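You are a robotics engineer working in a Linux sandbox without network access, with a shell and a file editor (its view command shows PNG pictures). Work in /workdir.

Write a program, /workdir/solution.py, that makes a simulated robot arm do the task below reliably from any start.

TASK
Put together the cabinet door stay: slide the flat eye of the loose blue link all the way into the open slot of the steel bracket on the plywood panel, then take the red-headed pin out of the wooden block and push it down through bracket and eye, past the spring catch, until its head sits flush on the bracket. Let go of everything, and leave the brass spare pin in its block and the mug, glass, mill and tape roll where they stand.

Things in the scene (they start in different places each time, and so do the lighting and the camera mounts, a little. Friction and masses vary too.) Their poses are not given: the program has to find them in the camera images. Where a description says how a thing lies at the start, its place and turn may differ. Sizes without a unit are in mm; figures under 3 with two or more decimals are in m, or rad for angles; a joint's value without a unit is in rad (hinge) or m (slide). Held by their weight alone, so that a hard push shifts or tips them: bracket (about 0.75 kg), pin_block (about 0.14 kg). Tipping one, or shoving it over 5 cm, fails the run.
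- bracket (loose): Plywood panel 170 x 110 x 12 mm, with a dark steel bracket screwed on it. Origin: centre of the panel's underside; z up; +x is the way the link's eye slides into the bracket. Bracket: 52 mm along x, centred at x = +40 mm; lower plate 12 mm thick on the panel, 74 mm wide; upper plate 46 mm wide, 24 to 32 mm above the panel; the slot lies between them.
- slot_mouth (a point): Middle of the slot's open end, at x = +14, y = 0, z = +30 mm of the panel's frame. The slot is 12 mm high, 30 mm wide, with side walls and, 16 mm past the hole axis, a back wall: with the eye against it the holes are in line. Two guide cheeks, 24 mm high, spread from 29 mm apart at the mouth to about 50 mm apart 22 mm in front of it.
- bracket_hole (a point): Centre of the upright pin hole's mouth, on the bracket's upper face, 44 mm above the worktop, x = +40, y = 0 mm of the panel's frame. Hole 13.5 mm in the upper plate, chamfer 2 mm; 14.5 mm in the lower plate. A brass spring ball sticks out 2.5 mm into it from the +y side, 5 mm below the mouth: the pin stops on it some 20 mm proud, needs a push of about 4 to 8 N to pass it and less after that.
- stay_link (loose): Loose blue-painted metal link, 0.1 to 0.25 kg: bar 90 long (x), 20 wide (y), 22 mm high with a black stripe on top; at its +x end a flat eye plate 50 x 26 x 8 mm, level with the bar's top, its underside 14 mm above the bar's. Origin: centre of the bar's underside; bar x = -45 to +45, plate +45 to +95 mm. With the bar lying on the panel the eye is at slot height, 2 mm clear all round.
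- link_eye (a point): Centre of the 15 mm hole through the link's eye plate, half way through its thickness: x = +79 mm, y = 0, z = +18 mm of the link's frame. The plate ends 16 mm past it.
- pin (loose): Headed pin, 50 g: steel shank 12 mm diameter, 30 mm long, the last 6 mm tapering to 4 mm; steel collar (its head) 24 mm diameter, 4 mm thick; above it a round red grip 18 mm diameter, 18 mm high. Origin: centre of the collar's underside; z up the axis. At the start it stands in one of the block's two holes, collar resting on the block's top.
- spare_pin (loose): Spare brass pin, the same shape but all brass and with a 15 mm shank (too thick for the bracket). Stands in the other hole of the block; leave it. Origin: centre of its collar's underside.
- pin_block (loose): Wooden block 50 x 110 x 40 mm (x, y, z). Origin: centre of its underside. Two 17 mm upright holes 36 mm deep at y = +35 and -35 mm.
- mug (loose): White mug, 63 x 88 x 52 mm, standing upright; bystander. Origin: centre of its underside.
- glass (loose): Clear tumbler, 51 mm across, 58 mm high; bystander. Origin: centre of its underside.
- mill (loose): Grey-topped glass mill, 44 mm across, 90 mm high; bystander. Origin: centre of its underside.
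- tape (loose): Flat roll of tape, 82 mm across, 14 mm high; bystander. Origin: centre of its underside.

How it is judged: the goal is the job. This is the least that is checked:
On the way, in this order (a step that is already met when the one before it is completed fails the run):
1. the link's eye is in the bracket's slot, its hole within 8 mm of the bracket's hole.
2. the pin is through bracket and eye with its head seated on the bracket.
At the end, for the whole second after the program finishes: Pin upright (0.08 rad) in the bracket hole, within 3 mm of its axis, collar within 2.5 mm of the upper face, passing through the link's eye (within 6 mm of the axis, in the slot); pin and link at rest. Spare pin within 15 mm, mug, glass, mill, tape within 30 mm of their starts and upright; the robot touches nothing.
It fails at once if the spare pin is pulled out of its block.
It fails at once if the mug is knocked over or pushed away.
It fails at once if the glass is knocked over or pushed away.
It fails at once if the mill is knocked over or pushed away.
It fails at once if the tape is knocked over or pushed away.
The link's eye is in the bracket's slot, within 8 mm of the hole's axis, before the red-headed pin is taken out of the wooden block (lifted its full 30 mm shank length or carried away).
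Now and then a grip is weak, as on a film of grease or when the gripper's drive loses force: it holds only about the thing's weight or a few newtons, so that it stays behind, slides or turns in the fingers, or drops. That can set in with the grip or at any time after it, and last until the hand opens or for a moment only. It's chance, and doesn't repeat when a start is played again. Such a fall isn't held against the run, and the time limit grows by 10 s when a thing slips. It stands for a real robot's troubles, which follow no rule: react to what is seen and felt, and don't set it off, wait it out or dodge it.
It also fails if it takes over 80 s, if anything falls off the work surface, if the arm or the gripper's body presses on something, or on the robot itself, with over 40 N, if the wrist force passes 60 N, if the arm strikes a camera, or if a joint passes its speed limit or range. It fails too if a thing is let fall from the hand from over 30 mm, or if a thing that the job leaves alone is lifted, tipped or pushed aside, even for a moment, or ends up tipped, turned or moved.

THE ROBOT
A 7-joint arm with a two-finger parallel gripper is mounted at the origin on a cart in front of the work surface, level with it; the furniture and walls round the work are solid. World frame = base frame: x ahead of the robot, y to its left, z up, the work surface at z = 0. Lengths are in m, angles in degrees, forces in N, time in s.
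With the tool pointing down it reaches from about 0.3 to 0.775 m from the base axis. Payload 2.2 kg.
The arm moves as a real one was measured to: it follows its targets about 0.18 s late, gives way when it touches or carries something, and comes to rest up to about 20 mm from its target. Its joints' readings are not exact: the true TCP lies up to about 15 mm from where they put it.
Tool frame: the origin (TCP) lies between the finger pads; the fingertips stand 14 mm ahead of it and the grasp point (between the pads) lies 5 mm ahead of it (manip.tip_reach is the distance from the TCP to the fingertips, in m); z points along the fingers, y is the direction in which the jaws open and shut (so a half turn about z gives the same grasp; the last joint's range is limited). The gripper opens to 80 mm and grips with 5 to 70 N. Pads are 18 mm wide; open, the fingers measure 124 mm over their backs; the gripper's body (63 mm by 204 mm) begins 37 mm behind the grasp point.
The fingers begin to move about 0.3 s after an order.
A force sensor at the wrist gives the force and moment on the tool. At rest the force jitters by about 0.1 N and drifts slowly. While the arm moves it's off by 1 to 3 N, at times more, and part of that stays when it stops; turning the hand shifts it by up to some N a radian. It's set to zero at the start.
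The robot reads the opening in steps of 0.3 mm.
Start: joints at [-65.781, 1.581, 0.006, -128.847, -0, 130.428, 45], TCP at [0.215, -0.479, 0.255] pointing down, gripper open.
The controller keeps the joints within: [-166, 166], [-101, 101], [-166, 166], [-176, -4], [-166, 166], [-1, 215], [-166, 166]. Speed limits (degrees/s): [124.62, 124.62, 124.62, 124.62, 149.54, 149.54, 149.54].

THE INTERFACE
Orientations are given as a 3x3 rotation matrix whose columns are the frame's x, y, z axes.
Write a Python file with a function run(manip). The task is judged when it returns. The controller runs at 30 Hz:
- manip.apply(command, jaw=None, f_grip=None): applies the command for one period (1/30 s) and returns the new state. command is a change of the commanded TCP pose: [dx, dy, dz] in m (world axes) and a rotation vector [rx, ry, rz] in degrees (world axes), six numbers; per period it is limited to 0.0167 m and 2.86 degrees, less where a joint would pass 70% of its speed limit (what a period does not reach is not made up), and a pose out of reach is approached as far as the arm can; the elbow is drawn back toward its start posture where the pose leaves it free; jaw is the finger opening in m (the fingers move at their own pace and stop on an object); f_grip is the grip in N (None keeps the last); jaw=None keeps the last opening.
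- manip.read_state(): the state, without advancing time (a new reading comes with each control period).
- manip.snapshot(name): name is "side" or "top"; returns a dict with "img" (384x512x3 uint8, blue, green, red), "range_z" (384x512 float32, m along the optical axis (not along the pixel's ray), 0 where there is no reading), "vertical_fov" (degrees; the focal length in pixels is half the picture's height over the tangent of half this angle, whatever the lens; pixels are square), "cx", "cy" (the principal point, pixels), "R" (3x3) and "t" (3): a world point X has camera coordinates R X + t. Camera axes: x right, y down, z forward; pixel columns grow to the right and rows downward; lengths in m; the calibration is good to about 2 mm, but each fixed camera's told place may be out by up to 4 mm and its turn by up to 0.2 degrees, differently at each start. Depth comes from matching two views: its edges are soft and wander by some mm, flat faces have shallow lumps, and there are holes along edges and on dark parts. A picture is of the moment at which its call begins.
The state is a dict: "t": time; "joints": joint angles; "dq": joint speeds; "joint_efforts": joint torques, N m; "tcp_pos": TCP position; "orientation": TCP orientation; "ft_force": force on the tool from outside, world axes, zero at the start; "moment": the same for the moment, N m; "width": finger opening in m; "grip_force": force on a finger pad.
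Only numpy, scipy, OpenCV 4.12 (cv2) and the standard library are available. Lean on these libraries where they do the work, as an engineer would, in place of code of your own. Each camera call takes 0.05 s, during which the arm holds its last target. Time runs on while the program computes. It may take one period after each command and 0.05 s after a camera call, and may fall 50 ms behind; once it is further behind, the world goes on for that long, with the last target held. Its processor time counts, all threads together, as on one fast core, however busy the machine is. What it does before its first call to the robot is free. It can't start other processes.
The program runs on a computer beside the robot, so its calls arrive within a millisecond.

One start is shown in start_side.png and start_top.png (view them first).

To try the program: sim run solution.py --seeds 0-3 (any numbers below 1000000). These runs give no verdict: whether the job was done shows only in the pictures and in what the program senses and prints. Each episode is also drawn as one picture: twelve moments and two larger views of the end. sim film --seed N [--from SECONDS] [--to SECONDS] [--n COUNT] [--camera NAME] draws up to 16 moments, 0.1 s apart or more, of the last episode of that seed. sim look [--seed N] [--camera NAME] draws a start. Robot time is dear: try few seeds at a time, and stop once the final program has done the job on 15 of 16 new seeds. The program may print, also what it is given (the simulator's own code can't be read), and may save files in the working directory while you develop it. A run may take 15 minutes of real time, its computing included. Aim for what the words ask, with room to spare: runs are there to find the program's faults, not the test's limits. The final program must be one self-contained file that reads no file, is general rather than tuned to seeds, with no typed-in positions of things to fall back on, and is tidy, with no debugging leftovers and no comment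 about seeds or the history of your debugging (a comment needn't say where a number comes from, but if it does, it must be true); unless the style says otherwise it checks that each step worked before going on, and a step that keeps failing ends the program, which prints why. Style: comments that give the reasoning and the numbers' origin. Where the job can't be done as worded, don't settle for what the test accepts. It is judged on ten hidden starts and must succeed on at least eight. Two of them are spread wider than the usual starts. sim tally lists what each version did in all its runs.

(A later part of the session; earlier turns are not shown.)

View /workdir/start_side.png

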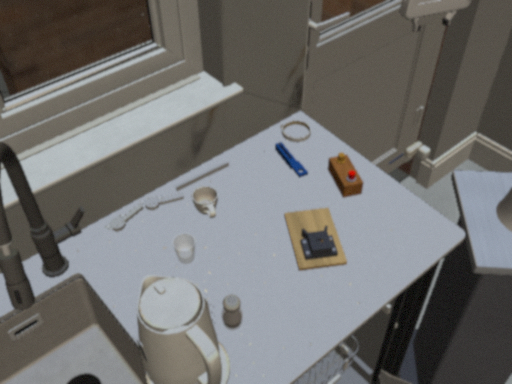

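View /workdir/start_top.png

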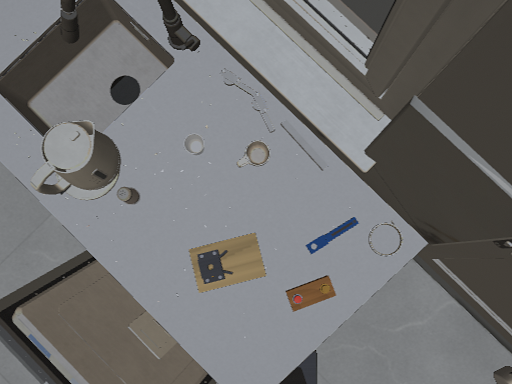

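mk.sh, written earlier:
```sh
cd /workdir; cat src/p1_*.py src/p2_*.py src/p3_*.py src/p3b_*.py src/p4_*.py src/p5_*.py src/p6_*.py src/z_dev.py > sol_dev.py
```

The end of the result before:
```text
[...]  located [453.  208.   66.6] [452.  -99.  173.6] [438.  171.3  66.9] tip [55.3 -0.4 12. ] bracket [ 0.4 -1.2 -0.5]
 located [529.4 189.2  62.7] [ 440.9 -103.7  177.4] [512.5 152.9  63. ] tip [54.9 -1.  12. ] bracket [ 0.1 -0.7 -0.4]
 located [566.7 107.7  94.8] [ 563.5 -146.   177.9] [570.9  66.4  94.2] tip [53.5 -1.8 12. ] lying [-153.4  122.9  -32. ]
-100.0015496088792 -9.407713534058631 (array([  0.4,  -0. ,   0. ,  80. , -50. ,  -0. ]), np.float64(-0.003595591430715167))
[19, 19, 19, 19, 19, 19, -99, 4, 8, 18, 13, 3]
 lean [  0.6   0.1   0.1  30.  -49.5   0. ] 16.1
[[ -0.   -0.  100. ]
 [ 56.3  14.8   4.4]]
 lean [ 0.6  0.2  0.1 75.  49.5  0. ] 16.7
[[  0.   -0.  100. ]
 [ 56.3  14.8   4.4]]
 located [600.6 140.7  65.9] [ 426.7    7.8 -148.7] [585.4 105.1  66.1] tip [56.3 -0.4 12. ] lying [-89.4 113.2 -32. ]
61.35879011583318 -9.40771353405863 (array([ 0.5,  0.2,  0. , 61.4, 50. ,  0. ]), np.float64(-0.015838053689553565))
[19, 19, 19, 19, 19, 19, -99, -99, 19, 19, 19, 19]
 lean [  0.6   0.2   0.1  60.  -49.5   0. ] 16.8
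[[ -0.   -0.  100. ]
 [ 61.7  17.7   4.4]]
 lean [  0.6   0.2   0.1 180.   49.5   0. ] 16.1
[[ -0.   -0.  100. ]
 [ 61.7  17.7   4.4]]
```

```bash
cd /workdir && ls && cat mk.sh && wc -l src/* && cat src/p1_base.py src/p2_vision.py
```

```bash
cd /workdir && cat src/p3_hand.py src/p3b_parts.py
```

```bash
cd /workdir && cat src/p4_arm.py src/p5_plan.py
```

```bash
cd /workdir && cat src/p6_job.py
```

```bash
cd /workdir && cat src/z_dev.py src/y_lay.py show.py plot.py; sim tally
```

```text
L
a.png
a1.py
a2.py
a3.py
a4.py
a5.py
a6.py
a7.py
b.png
bg.png
col.py
d
exp1.py
fake.py
grab.py
grips.py
hm.py
kin.py
lay.py
mk.sh
pics
plot.py
rp.py
show.py
sol_dev.py
sol_lay.py
src
src_bak1
st.py
start_side.png
start_top.png
t1.py
t10.py
t11.py
t12.py
t13.py
t14.py
t15.py
t16.py
t2.py
t3.py
t4.py
t5.py
t6.py
t7.py
t8.py
t9.py
v.py
cd /workdir; cat src/p1_*.py src/p2_*.py src/p3_*.py src/p3b_*.py src/p4_*.py src/p5_*.py src/p6_*.py src/z_dev.py > sol_dev.py
cat src/p1_*.py src/p2_*.py src/p3_*.py src/p3b_*.py src/p4_*.py src/p5_*.py src/p6_*.py src/y_lay.py src/z_dev.py > sol_lay.py
  132 src/p1_base.py
  255 src/p2_vision.py
  140 src/p3_hand.py
  128 src/p3b_parts.py
  150 src/p4_arm.py
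  283 src/p5_plan.py
  591 src/p6_job.py
   15 src/y_lay.py
   23 src/z_dev.py
 1717 total
"""Assemble the cabinet door stay: link into the bracket's slot, then the pin through both.

Neither the arm (15 mm) nor the cameras (5 mm or more) are exact enough for the job as they
come, so everything is measured in one frame, that of the top camera levelled on the worktop:
the parts by fitting their drawn shapes to the pictures, the hand by fitting its shape to the
depth pictures. Heights that matter are found by touch. After each step the program looks at
the result and, if a grip slipped, carries on from where things really are.

Lengths are in m and angles in degrees, unless a name or comment says otherwise.
"""
import functools
import itertools
from collections import Counter, deque, namedtuple

import cv2
import numpy as np
from scipy.spatial.transform import Rotation
from scipy.stats import theilslopes

MM = 1e-3
DT = 1 / 30
UP = np.array([0.0, 0.0, 1.0])

# Sizes from the task's description.
PANEL_TOP = 12 * MM
MOUTH_X = 14 * MM                 # slot mouth, panel frame
HOLE = np.array([40, 0, 44]) * MM  # mouth of the pin hole, panel frame
EYE_X = 79 * MM                   # eye's centre, link frame
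LINK_TIP_X = 95 * MM
BAR_WIDTH = 20 * MM
BLOCK_TOP = 40 * MM
SHANK = 30 * MM
COLLAR = 4 * MM
PIN_TOP = 22 * MM                 # top of the red grip over the collar's underside
PIN_GRIP_WIDTH = 18 * MM
TIP_REACH = 13.6 * MM             # TCP to fingertips
# Centre of mass of bar and eye plate, worked out from their volumes.
LINK_COM_X = 12.5 * MM


class Setback(Exception):
    """A step did not work; the job can be taken up again from a fresh look."""


class GiveUp(Exception):
    """The job cannot be carried on."""


# ---------------------------------------------------------------- poses

def pose(position, yaw=0.0, pitch=0.0, roll=0.0):
    """4x4 pose, turned about the vertical, then about its own y and x axes."""
    angles = np.radians([yaw, pitch, roll])
    (cy, cp, cr), (sy, sp, sr) = np.cos(angles), np.sin(angles)
    return np.array([[cy * cp, cy * sp * sr - sy * cr, cy * sp * cr + sy * sr, position[0]],
                     [sy * cp, sy * sp * sr + cy * cr, sy * sp * cr - cy * sr, position[1]],
                     [-sp, cp * sr, cp * cr, position[2]],
                     [0, 0, 0, 1]])


def hand_pose(x):
    """Tool pose for x = (TCP x, y, z, yaw, pitch, roll); untilted, the fingers point down."""
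    return pose(x[:3], *x[3:]) * [1, -1, -1, 1]


def shifted(x, shift):
    """Hand coordinates x with the TCP moved."""
    return x + np.r_[shift, 0, 0, 0]


def place(T, points):
    return np.asarray(points) @ T[:3, :3].T + T[:3, 3]


def local(T, points):
    return (np.asarray(points) - T[:3, 3]) @ T[:3, :3]


def yaw_of(T):
    return np.degrees(np.arctan2(T[1, 0], T[0, 0]))


def pitch_of(T):
    return -np.degrees(np.arcsin(T[2, 0]))


def wrap(angle):
    return (angle + 180) % 360 - 180


def soft(value, dead_band):
    """A value less the part of it that may be the sensor's error."""
    return value - np.clip(value, -dead_band, dead_band)


def twist(T, T0):
    """Shift and rotation vector (rad), in world axes, that take pose T0 to pose T."""
    turn = Rotation.from_matrix(T[:3, :3] @ T0[:3, :3].T).as_rotvec()
    return np.r_[T[:3, 3] - T0[:3, 3], turn]


def nudged(T, d):
    """Pose T moved by the twist d."""
    out = T.copy()
    out[:3, :3] = Rotation.from_rotvec(d[3:]).as_matrix() @ T[:3, :3]
    out[:3, 3] += d[:3]
    return out


# The arm's joint ranges and looks are those of a Franka Panda; with that arm's published
# Denavit-Hartenberg table (a, d, alpha) the joints read give the TCP that is read.
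DH = [(0, 0.333, 0), (0, 0, -90), (0, 0.316, 90), (0.0825, 0, 90),
      (-0.0825, 0.384, -90), (0, 0, 90), (0.088, 0, 90)]
FLANGE_TO_TCP = pose((0, 0, 0.2056), -45)
JOINT_LOW = np.array([-166, -101, -166, -176, -166, -1, -166])
JOINT_HIGH = np.array([166, 101, 166, -4, 166, 215, 166])


def kinematics(joints):
    """Tool pose, 6x7 Jacobian (per rad) and the seven joint frames."""
    T, frames = np.eye(4), []
    for (a, d, alpha), q in zip(DH, np.radians(joints)):
        ca, sa = np.cos(np.radians(alpha)), np.sin(np.radians(alpha))
        c, s = np.cos(q), np.sin(q)
        T = T @ np.array([[c, -s, 0, a], [s * ca, c * ca, -sa, -d * sa],
                          [s * sa, c * sa, ca, d * ca], [0, 0, 0, 1]])
        frames.append(T)
    T, frames = T @ FLANGE_TO_TCP, np.array(frames)
    axes = frames[:, :3, 2]
    return T, np.vstack([np.cross(axes, T[:3, 3] - frames[:, :3, 3]).T, axes.T]), frames


# ---------------------------------------------------------------- cameras

class Camera:
    """A fixed camera whose told pose is corrected against the scene."""

    def __init__(self, manip, name, blur):
        shot = manip.snapshot(name)
        self.manip, self.name, self.blur = manip, name, blur
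        rows, cols = shot["range_z"].shape
        self.focal = rows / 2 / np.tan(np.radians(shot["vertical_fov"]) / 2)
        self.principal = np.array([shot["cx"], shot["cy"]], float)
        self.pose = np.eye(4)
        self.pose[:3, :3] = np.transpose(shot["R"])
        self.pose[:3, 3] = -self.pose[:3, :3] @ shot["t"]
        pixels = np.mgrid[:rows, :cols][::-1].transpose(1, 2, 0)
        self.rays = np.dstack([(pixels - self.principal) / self.focal,
                               np.ones((rows, cols))]).astype(np.float32)
        self.white = np.ones(3, np.float32)

    def project(self, points):
        p = local(self.pose, points)
        return p[..., :2] / p[..., 2:] * self.focal + self.principal

    def at_height(self, pixels, z):
        """Where the rays of some pixels meet the level plane at height z."""
        xy = (np.asarray(pixels, float) - self.principal) / self.focal
        rays = np.concatenate([xy, np.ones_like(xy[..., :1])], -1) @ self.pose[:3, :3].T
        return self.pose[:3, 3] + rays * (z - self.pose[2, 3]) / rays[..., 2:]

    def look(self, count=1):
        """The mean of some snapshots: their noise is independent."""
        shots = [self.manip.snapshot(self.name) for _ in range(count)]
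        depth = sum(s["range_z"] for s in shots)
        seen = sum((s["range_z"] > 0).astype(np.float32) for s in shots)
        depth = np.where(seen > count / 2, depth / np.maximum(seen, 1), np.float32("nan"))
        return View(self, sum(s["img"].astype(np.float32) for s in shots) / count, depth)

    def level(self, view):
        """Tilt and raise the camera so that the worktop is z = 0; take its colour for white."""
        p, colour = view.points()[::3, ::3].reshape(-1, 3), view.img[::3, ::3].reshape(-1, 3)
        keep = (np.abs(p[:, 2]) < 20 * MM) & (np.hypot(p[:, 0], p[:, 1]) < 0.9)
        A = np.c_[p[:, :2] - self.pose[:2, 3], np.ones(len(p))]
        for band in (8 * MM, 5 * MM, 4 * MM, 4 * MM):
            plane = np.linalg.lstsq(A[keep], p[keep, 2], rcond=None)[0]
            keep &= np.abs(p[:, 2] - A @ plane) < band
        self.pose = nudged(self.pose, np.array([0, 0, -plane[2], -plane[1], plane[0], 0]))
        self.white = np.median(colour[keep], axis=0)


class View:
    """A colour and a depth picture of one camera."""

    def __init__(self, camera, img, depth):
        self.camera, self.img, self.depth = camera, img, depth

    def points(self):
        """World point of each pixel, NaN where there is no reading."""
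        return cv2.transform(self.camera.rays * self.depth[..., None], self.camera.pose[:3])

    def mask(self, colour):
        """Pixels of a part's colour.

        Dividing by the worktop's colour cancels the lighting, and differences between the
        channels are blind to glare. The limits are about half of what the parts show.
        """
        b, g, r = cv2.split(self.img / self.camera.white)
        if colour == "blue":
            return b - r > 0.22
        red = r - 2 * g + b > 0.3
        return red if colour == "red" else (r - b > 0.27) & (g - b > 0.1) & ~red

    def blobs(self, colour, least):
        """Pixel lists of the patches of a colour that lie on the worktop, largest first."""
        mask = self.mask(colour).astype(np.uint8)
        _, labels, stats, _ = cv2.connectedComponentsWithStats(mask)
        height, found = self.points()[..., 2], []
        for k in np.argsort(-stats[1:, cv2.CC_STAT_AREA]) + 1:
            if stats[k, cv2.CC_STAT_AREA] < least:
                break
            rows, cols = np.nonzero(labels == k)
            z = height[rows, cols]
            z = z[np.isfinite(z)]
            if len(z) and -10 * MM < np.median(z) < 90 * MM:
                found.append((np.c_[cols, rows], np.median(z)))
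        return found


# ---------------------------------------------------------------- shapes of the parts

def rectangle(x0, x1, half_width):
    return [(x0, -half_width), (x1, -half_width), (x1, half_width), (x0, half_width)]


def circle(x, y, radius):
    a = np.radians(np.arange(0, 360, 30))
    return np.c_[x + radius * np.cos(a), y + radius * np.sin(a)]


def prism(outline, z0, z1):
    """Faces (corners in m, normal) of an upright prism in mm, grouped by equal shade."""
    xy = np.array(outline, float)
    low, high = (np.c_[xy, np.full(len(xy), z)] * MM for z in (z0, z1))
    sides = []
    for i in range(len(xy) if z1 > z0 else 0):
        corners = np.array([low[i - 1], low[i], high[i], high[i - 1]])
        sides.append((corners, np.cross(low[i] - low[i - 1], UP)))
    groups = [[side] for side in sides] if len(sides) <= 4 else [sides]
    return groups + [[(high, UP)]]


# Listed in the order in which they are painted, so from the bottom up. The cheeks' thickness
# and the stripe's size were measured in the pictures; the rest is from the task.
CHEEKS = [[(14, 14.5), (12.5, 18.5), (-9.5, 28.5), (-8, 25)],
          [(14, -14.5), (-8, -25), (-9.5, -28.5), (12.5, -18.5)]]
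BRACKET_SOLIDS = [(rectangle(-85, 85, 55), 0, 12), (rectangle(14, 66, 37), 12, 24),
                  (CHEEKS[0], 12, 36), (CHEEKS[1], 12, 36), (rectangle(14, 66, 23), 24, 44)]
LINK_SOLIDS = [(rectangle(-45, 45, 10), 0, 22), (rectangle(45, 95, 13), 14, 22)]
BLOCK_WITH_PINS = [(rectangle(-25, 25, 55), 0, 40)] + [
    (circle(0, y, radius), z0, z1) for y in (-35, 35) for radius, z0, z1 in ((12, 40, 44), (9, 44, 62))]
PIN_SOLIDS = [(circle(0, 0, 12), 0, 4), (circle(0, 0, 9), 4, 22)]


def shape(solids):
    return [group for solid in solids for group in prism(*solid)]


BRACKET = shape(BRACKET_SOLIDS + [(circle(40, 0, 7), 44, 44)])
LINK = shape(LINK_SOLIDS + [(circle(79, 0, 7), 22, 22), (rectangle(-30, 30, 3), 22, 22)])
BLOCK = shape(BLOCK_WITH_PINS)
STEELWORK = shape(BRACKET_SOLIDS[2:])
EYE_PLATE = shape([LINK_SOLIDS[1], (circle(79, 0, 7), 22, 22)])
PIN_HEAD = shape(PIN_SOLIDS)
LYING_PIN = shape([(circle(0, 0, 4.5), -30, -24), (circle(0, 0, 6), -24, 0)] + PIN_SOLIDS[::-1])


def draw(camera, groups, T, corner, size, colours):
    """A window of the picture that a shape at pose T gives, with one colour per group."""
    fine = 4  # drawn this much finer and averaged, for edges that are right to a part of a pixel
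    canvas = np.zeros((size[1] * fine, size[0] * fine, 4), np.float32)
    eye = local(T, camera.pose[:3, 3])
    for faces, colour in zip(groups, colours):
        for corners, normal in faces:
            if normal @ (eye - corners[0]) > 0:
                uv = (camera.project(place(T, corners)) - corner + 0.5) * fine - 0.5
                cv2.fillConvexPoly(canvas, np.round(uv * 16).astype(np.int32), colour, shift=4)
    return cv2.GaussianBlur(cv2.resize(canvas, size, interpolation=cv2.INTER_AREA),
                            (0, 0), camera.blur)


def fit_shape(view, groups, T, margins=(3, 2, 2, 2), free=(0, 1, 5), ignore=None):
    """Refine a part's pose by drawing it and comparing with the picture.

    Each face's colour is solved for, and the background is continued inward from `margins`
    pixels outside the outline, so nothing is assumed about the lighting. `free` picks the
    twist components to adjust. Returns the pose and the mean colour misfit (0 to 255), which
    is infinite if most of the part is hidden.
    """
    camera, count = view.camera, len(groups)
    corners = place(T, np.vstack([c for faces in groups for c, _ in faces]))
    uv = camera.project(corners)
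    corner = np.maximum(uv.min(0).astype(int) - 10, 0)
    end = np.minimum(uv.max(0).astype(int) + 11, view.depth.shape[::-1])
    if np.any(end - corner < 12):
        return T, np.inf
    size = tuple(int(n) for n in end - corner)
    window = np.s_[corner[1]:end[1], corner[0]:end[0]]
    img = view.img[window]
    height = camera.pose[2, 3] + view.depth[window] * (camera.rays[window] @ camera.pose[2, :3])
    hidden = height > corners[:, 2].max() + 25 * MM
    if ignore is not None:
        hidden |= ignore[window]
    clear = cv2.dilate(hidden.astype(np.uint8), np.ones((5, 5), np.uint8)) == 0
    one_hot = np.eye(-(-count // 4) * 4)
    # Steps for the derivatives: about a third of a pixel at the part's rim.
    reach = np.linalg.norm(corners - T[:3, 3], axis=1).max()
    steps = np.eye(6)[list(free)] * 0.8 * MM / np.array([1, 1, 1, reach, reach, reach])
    for margin in margins:
        cover = np.dstack([draw(camera, groups, T, corner, size, one_hot[:count, k:k + 4].tolist())
                           for k in range(0, count, 4)])[..., :count]
        body = cover.sum(2)
        near = cv2.dilate((body > 0.5).astype(np.uint8),
                          cv2.getStructuringElement(cv2.MORPH_ELLIPSE, (2 * margin + 1,) * 2)) > 0
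        use = near & clear
        if use.sum() < 0.45 * near.sum():
            return T, np.inf
        outside = (~near & clear).astype(np.float32)
        background = (cv2.GaussianBlur(img * outside[..., None], (0, 0), margin)
                      / (cv2.GaussianBlur(outside, (0, 0), margin)[..., None] + 1e-9))[use]
        A, b = cover[use], img[use] - (1 - body[use, None]) * background
        weight = np.ones(len(A))
        for _ in range(2):
            colours = np.linalg.solve((A.T * weight) @ A + 1e-2 * np.eye(count), (A.T * weight) @ b)
            misfit = b - A @ colours
            # Screws, grain and neighbours are not drawn: large misfits count for less.
            weight = 1 / (1 + (misfit ** 2).mean(1) / 25 ** 2)
        paint = np.c_[colours, np.ones(count)].tolist()
        slopes = []
        for step in steps:
            change = (draw(camera, groups, nudged(T, step), corner, size, paint)
                      - draw(camera, groups, nudged(T, -step), corner, size, paint))[use] / 2
            slopes.append((change[:, :3] - change[:, 3:] * background).ravel())
        J, w = np.array(slopes), np.repeat(weight, 3)
        move = np.linalg.solve((J * w) @ J.T + np.eye(len(J)), (J * w) @ misfit.ravel())
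        T = nudged(T, np.clip(move, -6, 6) @ steps)
    return T, np.abs(misfit).mean()


def outline_pose(camera, pixels, z):
    """Pose (x along the long side), length and width of the rectangle round a patch."""
    xy = camera.at_height(pixels, z)[:, :2]
    centre, sides, angle = cv2.minAreaRect((xy / MM).astype(np.float32))
    yaw = angle if sides[0] > sides[1] else angle + 90
    return pose((centre[0] * MM, centre[1] * MM, 0), yaw), max(sides) * MM, min(sides) * MM


def find_woodwork(view):
    """Poses of the panel and of the pin block, told apart by their size."""
    camera, panel, block = view.camera, None, None
    for pixels, _ in view.blobs("wood", 300):
        T, length, width = outline_pose(camera, pixels, PANEL_TOP)
        if panel is None and abs(length - 170 * MM) < 20 * MM and abs(width - 110 * MM) < 20 * MM:
            # The bracket leaves a gap in the wood on the panel's +x half.
            if local(T, camera.at_height(pixels, PANEL_TOP))[:, 0].mean() > 0:
                T = T @ pose((0, 0, 0), 180)
            panel = fit_shape(view, BRACKET, T, ignore=view.mask("blue"))[0]
        T, length, width = outline_pose(camera, pixels, BLOCK_TOP)
        if block is None and abs(length - 110 * MM) < 20 * MM and abs(width - 50 * MM) < 15 * MM:
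            block = fit_shape(view, BLOCK, T @ pose((0, 0, 0), 90))[0]
    return panel, block


def register(view, parts):
    """Shift and turn a levelled camera so that it sees the parts where the top camera does."""
    centre = np.mean([T[:2, 3] for _, T in parts], axis=0)
    for margins in ((6, 5, 4, 3), (2, 2)):
        rows, gaps, weights = [], [], []
        for groups, T in parts:
            seen, misfit = fit_shape(view, groups, T, margins)
            if np.isfinite(misfit):
                x, y = T[:2, 3] - centre
                rows += [[1, 0, -y], [0, 1, x]]
                gaps += list(T[:2, 3] - seen[:2, 3])
                weights += [1 / misfit ** 2] * 2
        if not rows:
            raise GiveUp("the side camera sees none of the parts")
        A, gaps, weights = np.array(rows), np.array(gaps), np.array(weights) / max(weights)
        w = weights
        for _ in range(4):
            # The turn is held back as 0.7 mm of fitting error weighs against 0.3 degrees.
            d = np.linalg.solve((A.T * w) @ A + np.diag([0, 0, 0.018]), (A.T * w) @ gaps)
            w = weights / (1 + ((gaps - A @ d) / (1.5 * MM)) ** 2)
        view.camera.pose = (pose((*(centre + d[:2]), 0), np.degrees(d[2]))
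                            @ pose((*-centre, 0)) @ view.camera.pose)
```

```text
# ---------------------------------------------------------------- seeing the hand

# Marks on the robot, in the tool frame, measured in pictures of it: the dark round cap on the
# wrist, and the flat side of the gripper's body with the thin ledge that catches the light.
CAP = np.array([0, 0, -281]) * MM  # centre of its rim
CAP_RADIUS, CAP_DOME = 34.5 * MM, 3 * MM
BODY_FACE_X = 18.5 * MM
LEDGE_Z, LEDGE_HALF_LENGTH = -75 * MM, 71 * MM

# Each see_... function here returns sightings: (expected point, direction, how far along that
# direction the point is seen from where it was expected, standard error).


def flattened(view, points):
    """Logarithm of the brightness at a grid of world points; its steps ignore the exposure."""
    uv = view.camera.project(points).astype(np.float32)
    return np.log(cv2.remap(view.img, uv, None, cv2.INTER_LINEAR,
                            borderMode=cv2.BORDER_REPLICATE).mean(2) + 5)


def see_cap(view, tool):
    """The wrist cap from above: its place from its rim, its height from the depth picture."""
    camera, expected = view.camera, place(tool, CAP)
    rows, cols = np.mgrid[-70:71, -70:71] * MM
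    grid = expected + np.dstack([cols, rows, 0 * rows])
    grey = cv2.GaussianBlur(flattened(view, grid), (0, 0), 0.8)
    slope = np.dstack(np.gradient(grey)[::-1])
    slope /= np.linalg.norm(slope, axis=2, keepdims=True) + 0.03  # every edge gets about one vote
    offsets = np.dstack([cols, rows])[30:-30, 30:-30]
    r = np.linalg.norm(offsets, axis=2, keepdims=True) + 1e-9
    ring = np.exp(-0.5 * ((r - CAP_RADIUS) / (1.2 * MM)) ** 2)
    votes = cv2.matchTemplate(slope.astype(np.float32),
                              (ring * offsets / r / ring.sum()).astype(np.float32), cv2.TM_CCORR)
    peak = votes > 0.85 * votes.max()
    pixel = camera.project(np.average(grid[40:-40, 40:-40][peak], 0, votes[peak] - 0.85 * votes.max()))
    col, row = pixel.round().astype(int)
    heights = view.points()[max(row - 8, 0):max(row + 9, 0), max(col - 8, 0):max(col + 9, 0), 2]
    heights = heights[np.abs(heights - expected[2]) < 35 * MM]
    if votes.max() < 0.25 or len(heights) < 150:
        return []
    gap = camera.at_height(pixel, heights.mean() - CAP_DOME) - expected
    return [(expected, n, n @ gap, sigma * MM) for n, sigma in zip(np.eye(3), (0.8, 0.8, 1.2))]


def facing(camera, tool):
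    """Cosine of the angle, seen from above, between the hand's broad side and a camera."""
    toward = (camera.pose - tool)[:2, 3]
    return np.sqrt(max(1 - (toward @ tool[:2, 1]) ** 2 / (toward @ toward), 0))


def see_body(view, tool):
    """The distance of the gripper body's flat side, from the depth picture."""
    face_x = BODY_FACE_X * np.sign(local(tool, view.camera.pose[:3, 3])[0])
    col, row = view.camera.project(tool[:3, 3]).astype(int)
    p = local(tool, view.points()[max(row - 60, 0):row + 10, max(col - 60, 0):col + 60].reshape(-1, 3))
    patch = ((np.abs(p[:, 0] - face_x) < 15 * MM) & (np.abs(p[:, 1]) < 75 * MM)
             & (np.abs(p[:, 2] + 60 * MM) < 13 * MM))
    if patch.sum() < 150:
        return []
    return [(place(tool, (face_x, 0, -60 * MM)), tool[:3, 0], np.median(p[patch, 0]) - face_x,
             1.5 * MM)]


def see_ledge(view, tool):
    """The bright ledge on the gripper's body: its height at two places, and its middle."""
    eye = view.camera.pose[:3, 3]
    face_x = BODY_FACE_X * np.sign(local(tool, eye)[0])
    y, z = np.arange(-100, 101), np.arange(-36, 37)  # mm from the ledge's expected middle
    grid = np.dstack(np.broadcast_arrays(face_x, y * MM, LEDGE_Z + z[:, None] * MM))
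    grey = cv2.blur(flattened(view, place(tool, grid)), (5, 1))
    # Brighter than both 9 mm above and below: a thin line, not the body's edge.
    ridge = np.maximum(grey[9:-9] - np.maximum(grey[:-18], grey[18:]), 0)
    z, columns, inner = z[9:-9], np.arange(len(y)), np.abs(y) < 55

    def along(height, slope, extra=0):
        return ridge[np.clip(np.round(height + slope * y - z[0]).astype(int) + extra, 0, len(z) - 1),
                     columns]

    height, slope = max(itertools.product(range(-22, 23, 2), np.arange(-3, 4) * 0.015),
                        key=lambda line: np.sqrt(along(*line)[inner]).mean())
    for _ in range(2):
        extra = np.arange(-5, 6)[:, None]
        band = along(height, slope, extra) ** 2 + 1e-12
        middle = np.round(height + slope * y) + (band * extra).sum(0) / band.sum(0)
        slope, height = np.polyfit(y[inner], middle[inner], 1, w=band.sum(0)[inner] ** 0.25)
    strength = along(height, slope, np.arange(-1, 2)[:, None]).mean(0)
    typical = np.median(strength[inner])
    if typical < 0.05:
        return []

    def sighting(y0, dy, dz, lengthwise, sigma):
        expected = place(tool, (face_x, y0, LEDGE_Z))
        direction = np.cross(expected - eye, tool[:3, 1])
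        if lengthwise:
            direction = np.cross(direction, expected - eye)
        direction /= np.linalg.norm(direction)
        return expected, direction, direction @ tool[:3, :3] @ (0, dy, dz), sigma

    found = [sighting(y0 * MM, 0, (height + slope * y0) * MM, False, 0.7 * MM) for y0 in (-45, 45)]
    # The lit stretch is the run of columns that best beats half the typical strength.
    total = np.r_[0, np.cumsum(np.minimum(strength, typical) - typical / 2)]
    ends = (np.array([total[:100].argmin(), 100 + total[100:].argmax()]) - 100.5) * MM
    if abs(np.ptp(ends) - 2 * LEDGE_HALF_LENGTH) < 7 * MM:
        return found + [sighting(0, ends.mean(), height * MM, True, 0.8 * MM)]
    # The forearm can hide the end nearer the robot's base, but not the other one.
    far = int(tool[:2, 1] @ tool[:2, 3] > 0)
    y0 = (-LEDGE_HALF_LENGTH, LEDGE_HALF_LENGTH)[far]
    return found + [sighting(y0, ends[far] - y0, height * MM + slope * y0, True, 1.8 * MM)]


class Calibration:
    """Kalman filter for the seven joints' reading errors and the cameras' common shift."""

    def __init__(self):
        self.x = np.zeros(10)
        # 0.6 degrees a joint adds up to the stated 15 mm at the TCP; the cameras have 4 mm.
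        self.cov = np.diag(np.r_[[np.radians(0.6)] * 7, 4 * MM, 4 * MM, 2 * MM] ** 2)

    def tool(self, joints):
        """True tool pose, and the Jacobian, for some joint readings."""
        T, J, _ = kinematics(joints + np.degrees(self.x[:7]))
        T[:3, 3] += self.x[7:]
        return T, J

    def loosen(self):
        """Allow for 0.8 mm that joint errors do not explain from one place to the next."""
        self.cov[7:, 7:] += np.eye(3) * (0.8 * MM) ** 2

    def update(self, joints, sightings):
        T, J = self.tool(joints)
        J, start = np.c_[J, np.eye(6)[:, :3]], self.x.copy()
        for expected, direction, gap, sigma in sightings:
            h = np.r_[direction, np.cross(expected - T[:3, 3], direction)] @ J
            surprise, variance = gap - h @ (self.x - start), h @ self.cov @ h + sigma ** 2
            if surprise ** 2 < 4 ** 2 * variance:
                gain = self.cov @ h / variance
                self.x = self.x + gain * surprise
                self.cov = self.cov - np.outer(gain, h @ self.cov)


# ---------------------------------------------------------------- seeing link and pin

def covered(camera, groups, T):
    """Mask of the pixels that a shape covers."""
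    mask = np.zeros(camera.rays.shape[:2], np.uint8)
    for corners, _ in itertools.chain(*groups):
        cv2.fillConvexPoly(mask, camera.project(place(T, corners)).round().astype(np.int32), 1)
    return mask > 0


def find_link(view, panel):
    """The link's pose from above: on the worktop, on the panel, or leaning on something."""
    camera, blobs = view.camera, view.blobs("blue", 25)
    if not blobs:
        raise GiveUp("the link is not in sight")
    # Glare on the black stripe can split the patch, so all blue patches count.
    pixels = np.vstack([pixels for pixels, _ in blobs])
    T, length, _ = outline_pose(camera, pixels, np.mean([z for _, z in blobs]))
    # Height and slope of its back, from the depth along its middle, away from the soft ends.
    p = local(T, view.points()[pixels[:, 1], pixels[:, 0]])
    p = p[(np.abs(p[:, 1]) < 7 * MM) & (np.abs(p[:, 0]) < length / 2 - 17 * MM)]
    slope, back = theilslopes(p[:, 2], p[:, 0], method="joint")[:2] if len(p) > 20 else (0, 21 * MM)
    support, pitch = back - 21 * MM, -np.degrees(np.arctan(slope))  # the 22 mm read as 21
    DBG('link back', support * 1e3, pitch, length * 1e3)
    # Depth has lumps of a few mm, so within those the link lies flat.
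    for level in (0, PANEL_TOP):
        if abs(support - level) < 4.5 * MM and abs(pitch) < 3.5:
            support, pitch = level, 0
    T = T @ pose((0, 0, support), 0, pitch)
    # The eye may be hidden in the slot. Which end is the tail is settled by the better fit.
    hidden = covered(camera, STEELWORK, panel) if support < PANEL_TOP + 5 * MM else None
    fits = [fit_shape(view, LINK, T @ pose((0, 0, 0), turn) @ pose((45 * MM - length / 2, 0, 0)),
                      ignore=hidden) for turn in (0, 180)]
    DBG('link misfit', *[f[1] for f in fits])
    link = min(fits, key=lambda fit: fit[1])[0]
    # The right way up, its back is level from end to end and 26 mm wide at the eye.
    return link


def eye_shift(view, expected, hidden=None):
    """How far the link's eye is seen from its expected place, in the link's frame, or None.

    The view is from the side, so an eye that has sunk shows as one that has come nearer.
    """
    camera = view.camera

    def front_end(mask):
        if hidden is not None:
            mask = mask & ~hidden
        p = local(expected, camera.at_height(np.argwhere(mask)[:, ::-1], expected[2, 3] + 20 * MM))
        p = p[(np.abs(p[:, 0] - EYE_X) < 55 * MM) & (np.abs(p[:, 1]) < 35 * MM)]
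        if len(p) < 60:
            return None
        x = np.percentile(p[:, 0], 98)
        return np.array([x, p[p[:, 0] > x - 35 * MM, 1].mean(), 0])

    seen, drawn = front_end(view.mask("blue")), front_end(covered(camera, EYE_PLATE, expected))
    if seen is None or drawn is None:
        return None
    link, misfit = fit_shape(view, EYE_PLATE, expected @ pose(seen - drawn), free=(0, 1), ignore=hidden)
    DBG('eye', (seen - drawn) * 1e3, local(expected, link[:3, 3]) * 1e3, misfit)
    # Compared with where the slot's back wall was then felt, the fit reads 1.5 mm long.
    return local(expected, link[:3, 3]) - (1.5 * MM, 0, 0)


def pin_in_hole(above, beside, red, hole):
    """The pose of the pin if it stands in the hole, its red top at pixel `red` above; else None."""
    pixels = np.argwhere(beside.mask("red"))[:, ::-1]
    heights = np.arange(-4, 32) * MM
    # Most of the red that the side camera gets is from the lit top of the head.
    candidates = beside.camera.project(hole + (heights[:, None] + PIN_TOP - 4 * MM) * UP)
    pixels = pixels[np.linalg.norm(pixels - candidates.mean(0), axis=1) < 16]
    if len(pixels) < 12:
        return None
    z = hole[2] + heights[np.linalg.norm(candidates - pixels.mean(0), axis=1).argmin()]
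    origin = above.camera.at_height(red, z + PIN_TOP) - PIN_TOP * UP
    if np.linalg.norm((origin - hole)[:2]) > 7 * MM:
        return None
    # The side camera looks along y, so x and z are what it can tell.
    origin[2] = fit_shape(beside, PIN_HEAD, pose(np.r_[hole[:2], z]), (3, 2, 2, 2, 2), (0, 2))[0][2, 3]
    return pose(origin)


def lying_pin(view, before, red, height):
    """Pose of a pin on its side, its red grip at pixel `red` and reading `height` in depth.

    The steel shank is nearly the worktop's colour, so it is looked for as a change from the
    picture `before` the pin was moved. The pose's z axis points to the head.
    """
    camera, support = view.camera, height - 17 * MM  # a lying grip reads 17 mm high
    for level in (0, PANEL_TOP, BLOCK_TOP):
        support = level if abs(support - level) < 5 * MM else support
    grip = camera.at_height(red, support + 12 * MM)
    z, change = view.points()[..., 2], np.abs(view.img - before.img).mean(2)
    change = np.minimum(change, 25) + np.clip(np.nan_to_num(z - before.points()[..., 2]) / MM, 0, 20)

    def mean_along(image, heading, start, end):
        along, across = np.meshgrid(np.arange(start, end, 2), (-2.5, 0, 2.5))
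        points = place(pose(grip, heading), np.dstack([along, across, 0 * along]) * MM)
        cols, rows = camera.project(points).round().astype(int).T
        return np.nanmean(image[rows.clip(0, len(z) - 1), cols.clip(0, z.shape[1] - 1)])

    heading = max(range(0, 360, 5), key=lambda a: mean_along(change, a, -38, -14))
    # It rests on its collar and on either the grip's rim (9.5 degrees down at the head) or the
    # shank's end (14 degrees up). Then the shank reads as high as the grip, or 12 mm lower.
    head_down = mean_along(z, heading, -34, -22) > mean_along(z, heading, -4, 5) - 6 * MM
    T = pose(grip, heading, 99.5 if head_down else 76) @ pose((0, 0, -13 * MM))
    T[2, 3] = support + 12 * MM
    return fit_shape(view, LYING_PIN, T)[0]


def find_pin(above, beside, before, panel, block):
    """Where the red pin is ("block", "bracket" or "lying"), and its pose."""
    blobs = above.blobs("red", 12)
    if not blobs:
        raise GiveUp("the red pin is not in sight")
    red, height = blobs[0][0].mean(0), blobs[0][1]
    # It has 2.5 mm of play in the block.
    origin = above.camera.at_height(red, BLOCK_TOP + PIN_TOP) - PIN_TOP * UP
    holes = place(block, [(0, y * MM, BLOCK_TOP) for y in (-35, 35)])
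    if np.linalg.norm(holes - origin, axis=1).min() < 6 * MM:
        return "block", fit_shape(above, PIN_HEAD, pose(origin), free=(0, 1))[0]
    if before is None:
        raise GiveUp("the red pin does not stand in its block")
    standing = pin_in_hole(above, beside, red, place(panel, HOLE))
    return ("lying", lying_pin(above, before, red, height)) if standing is None else ("bracket", standing)
```

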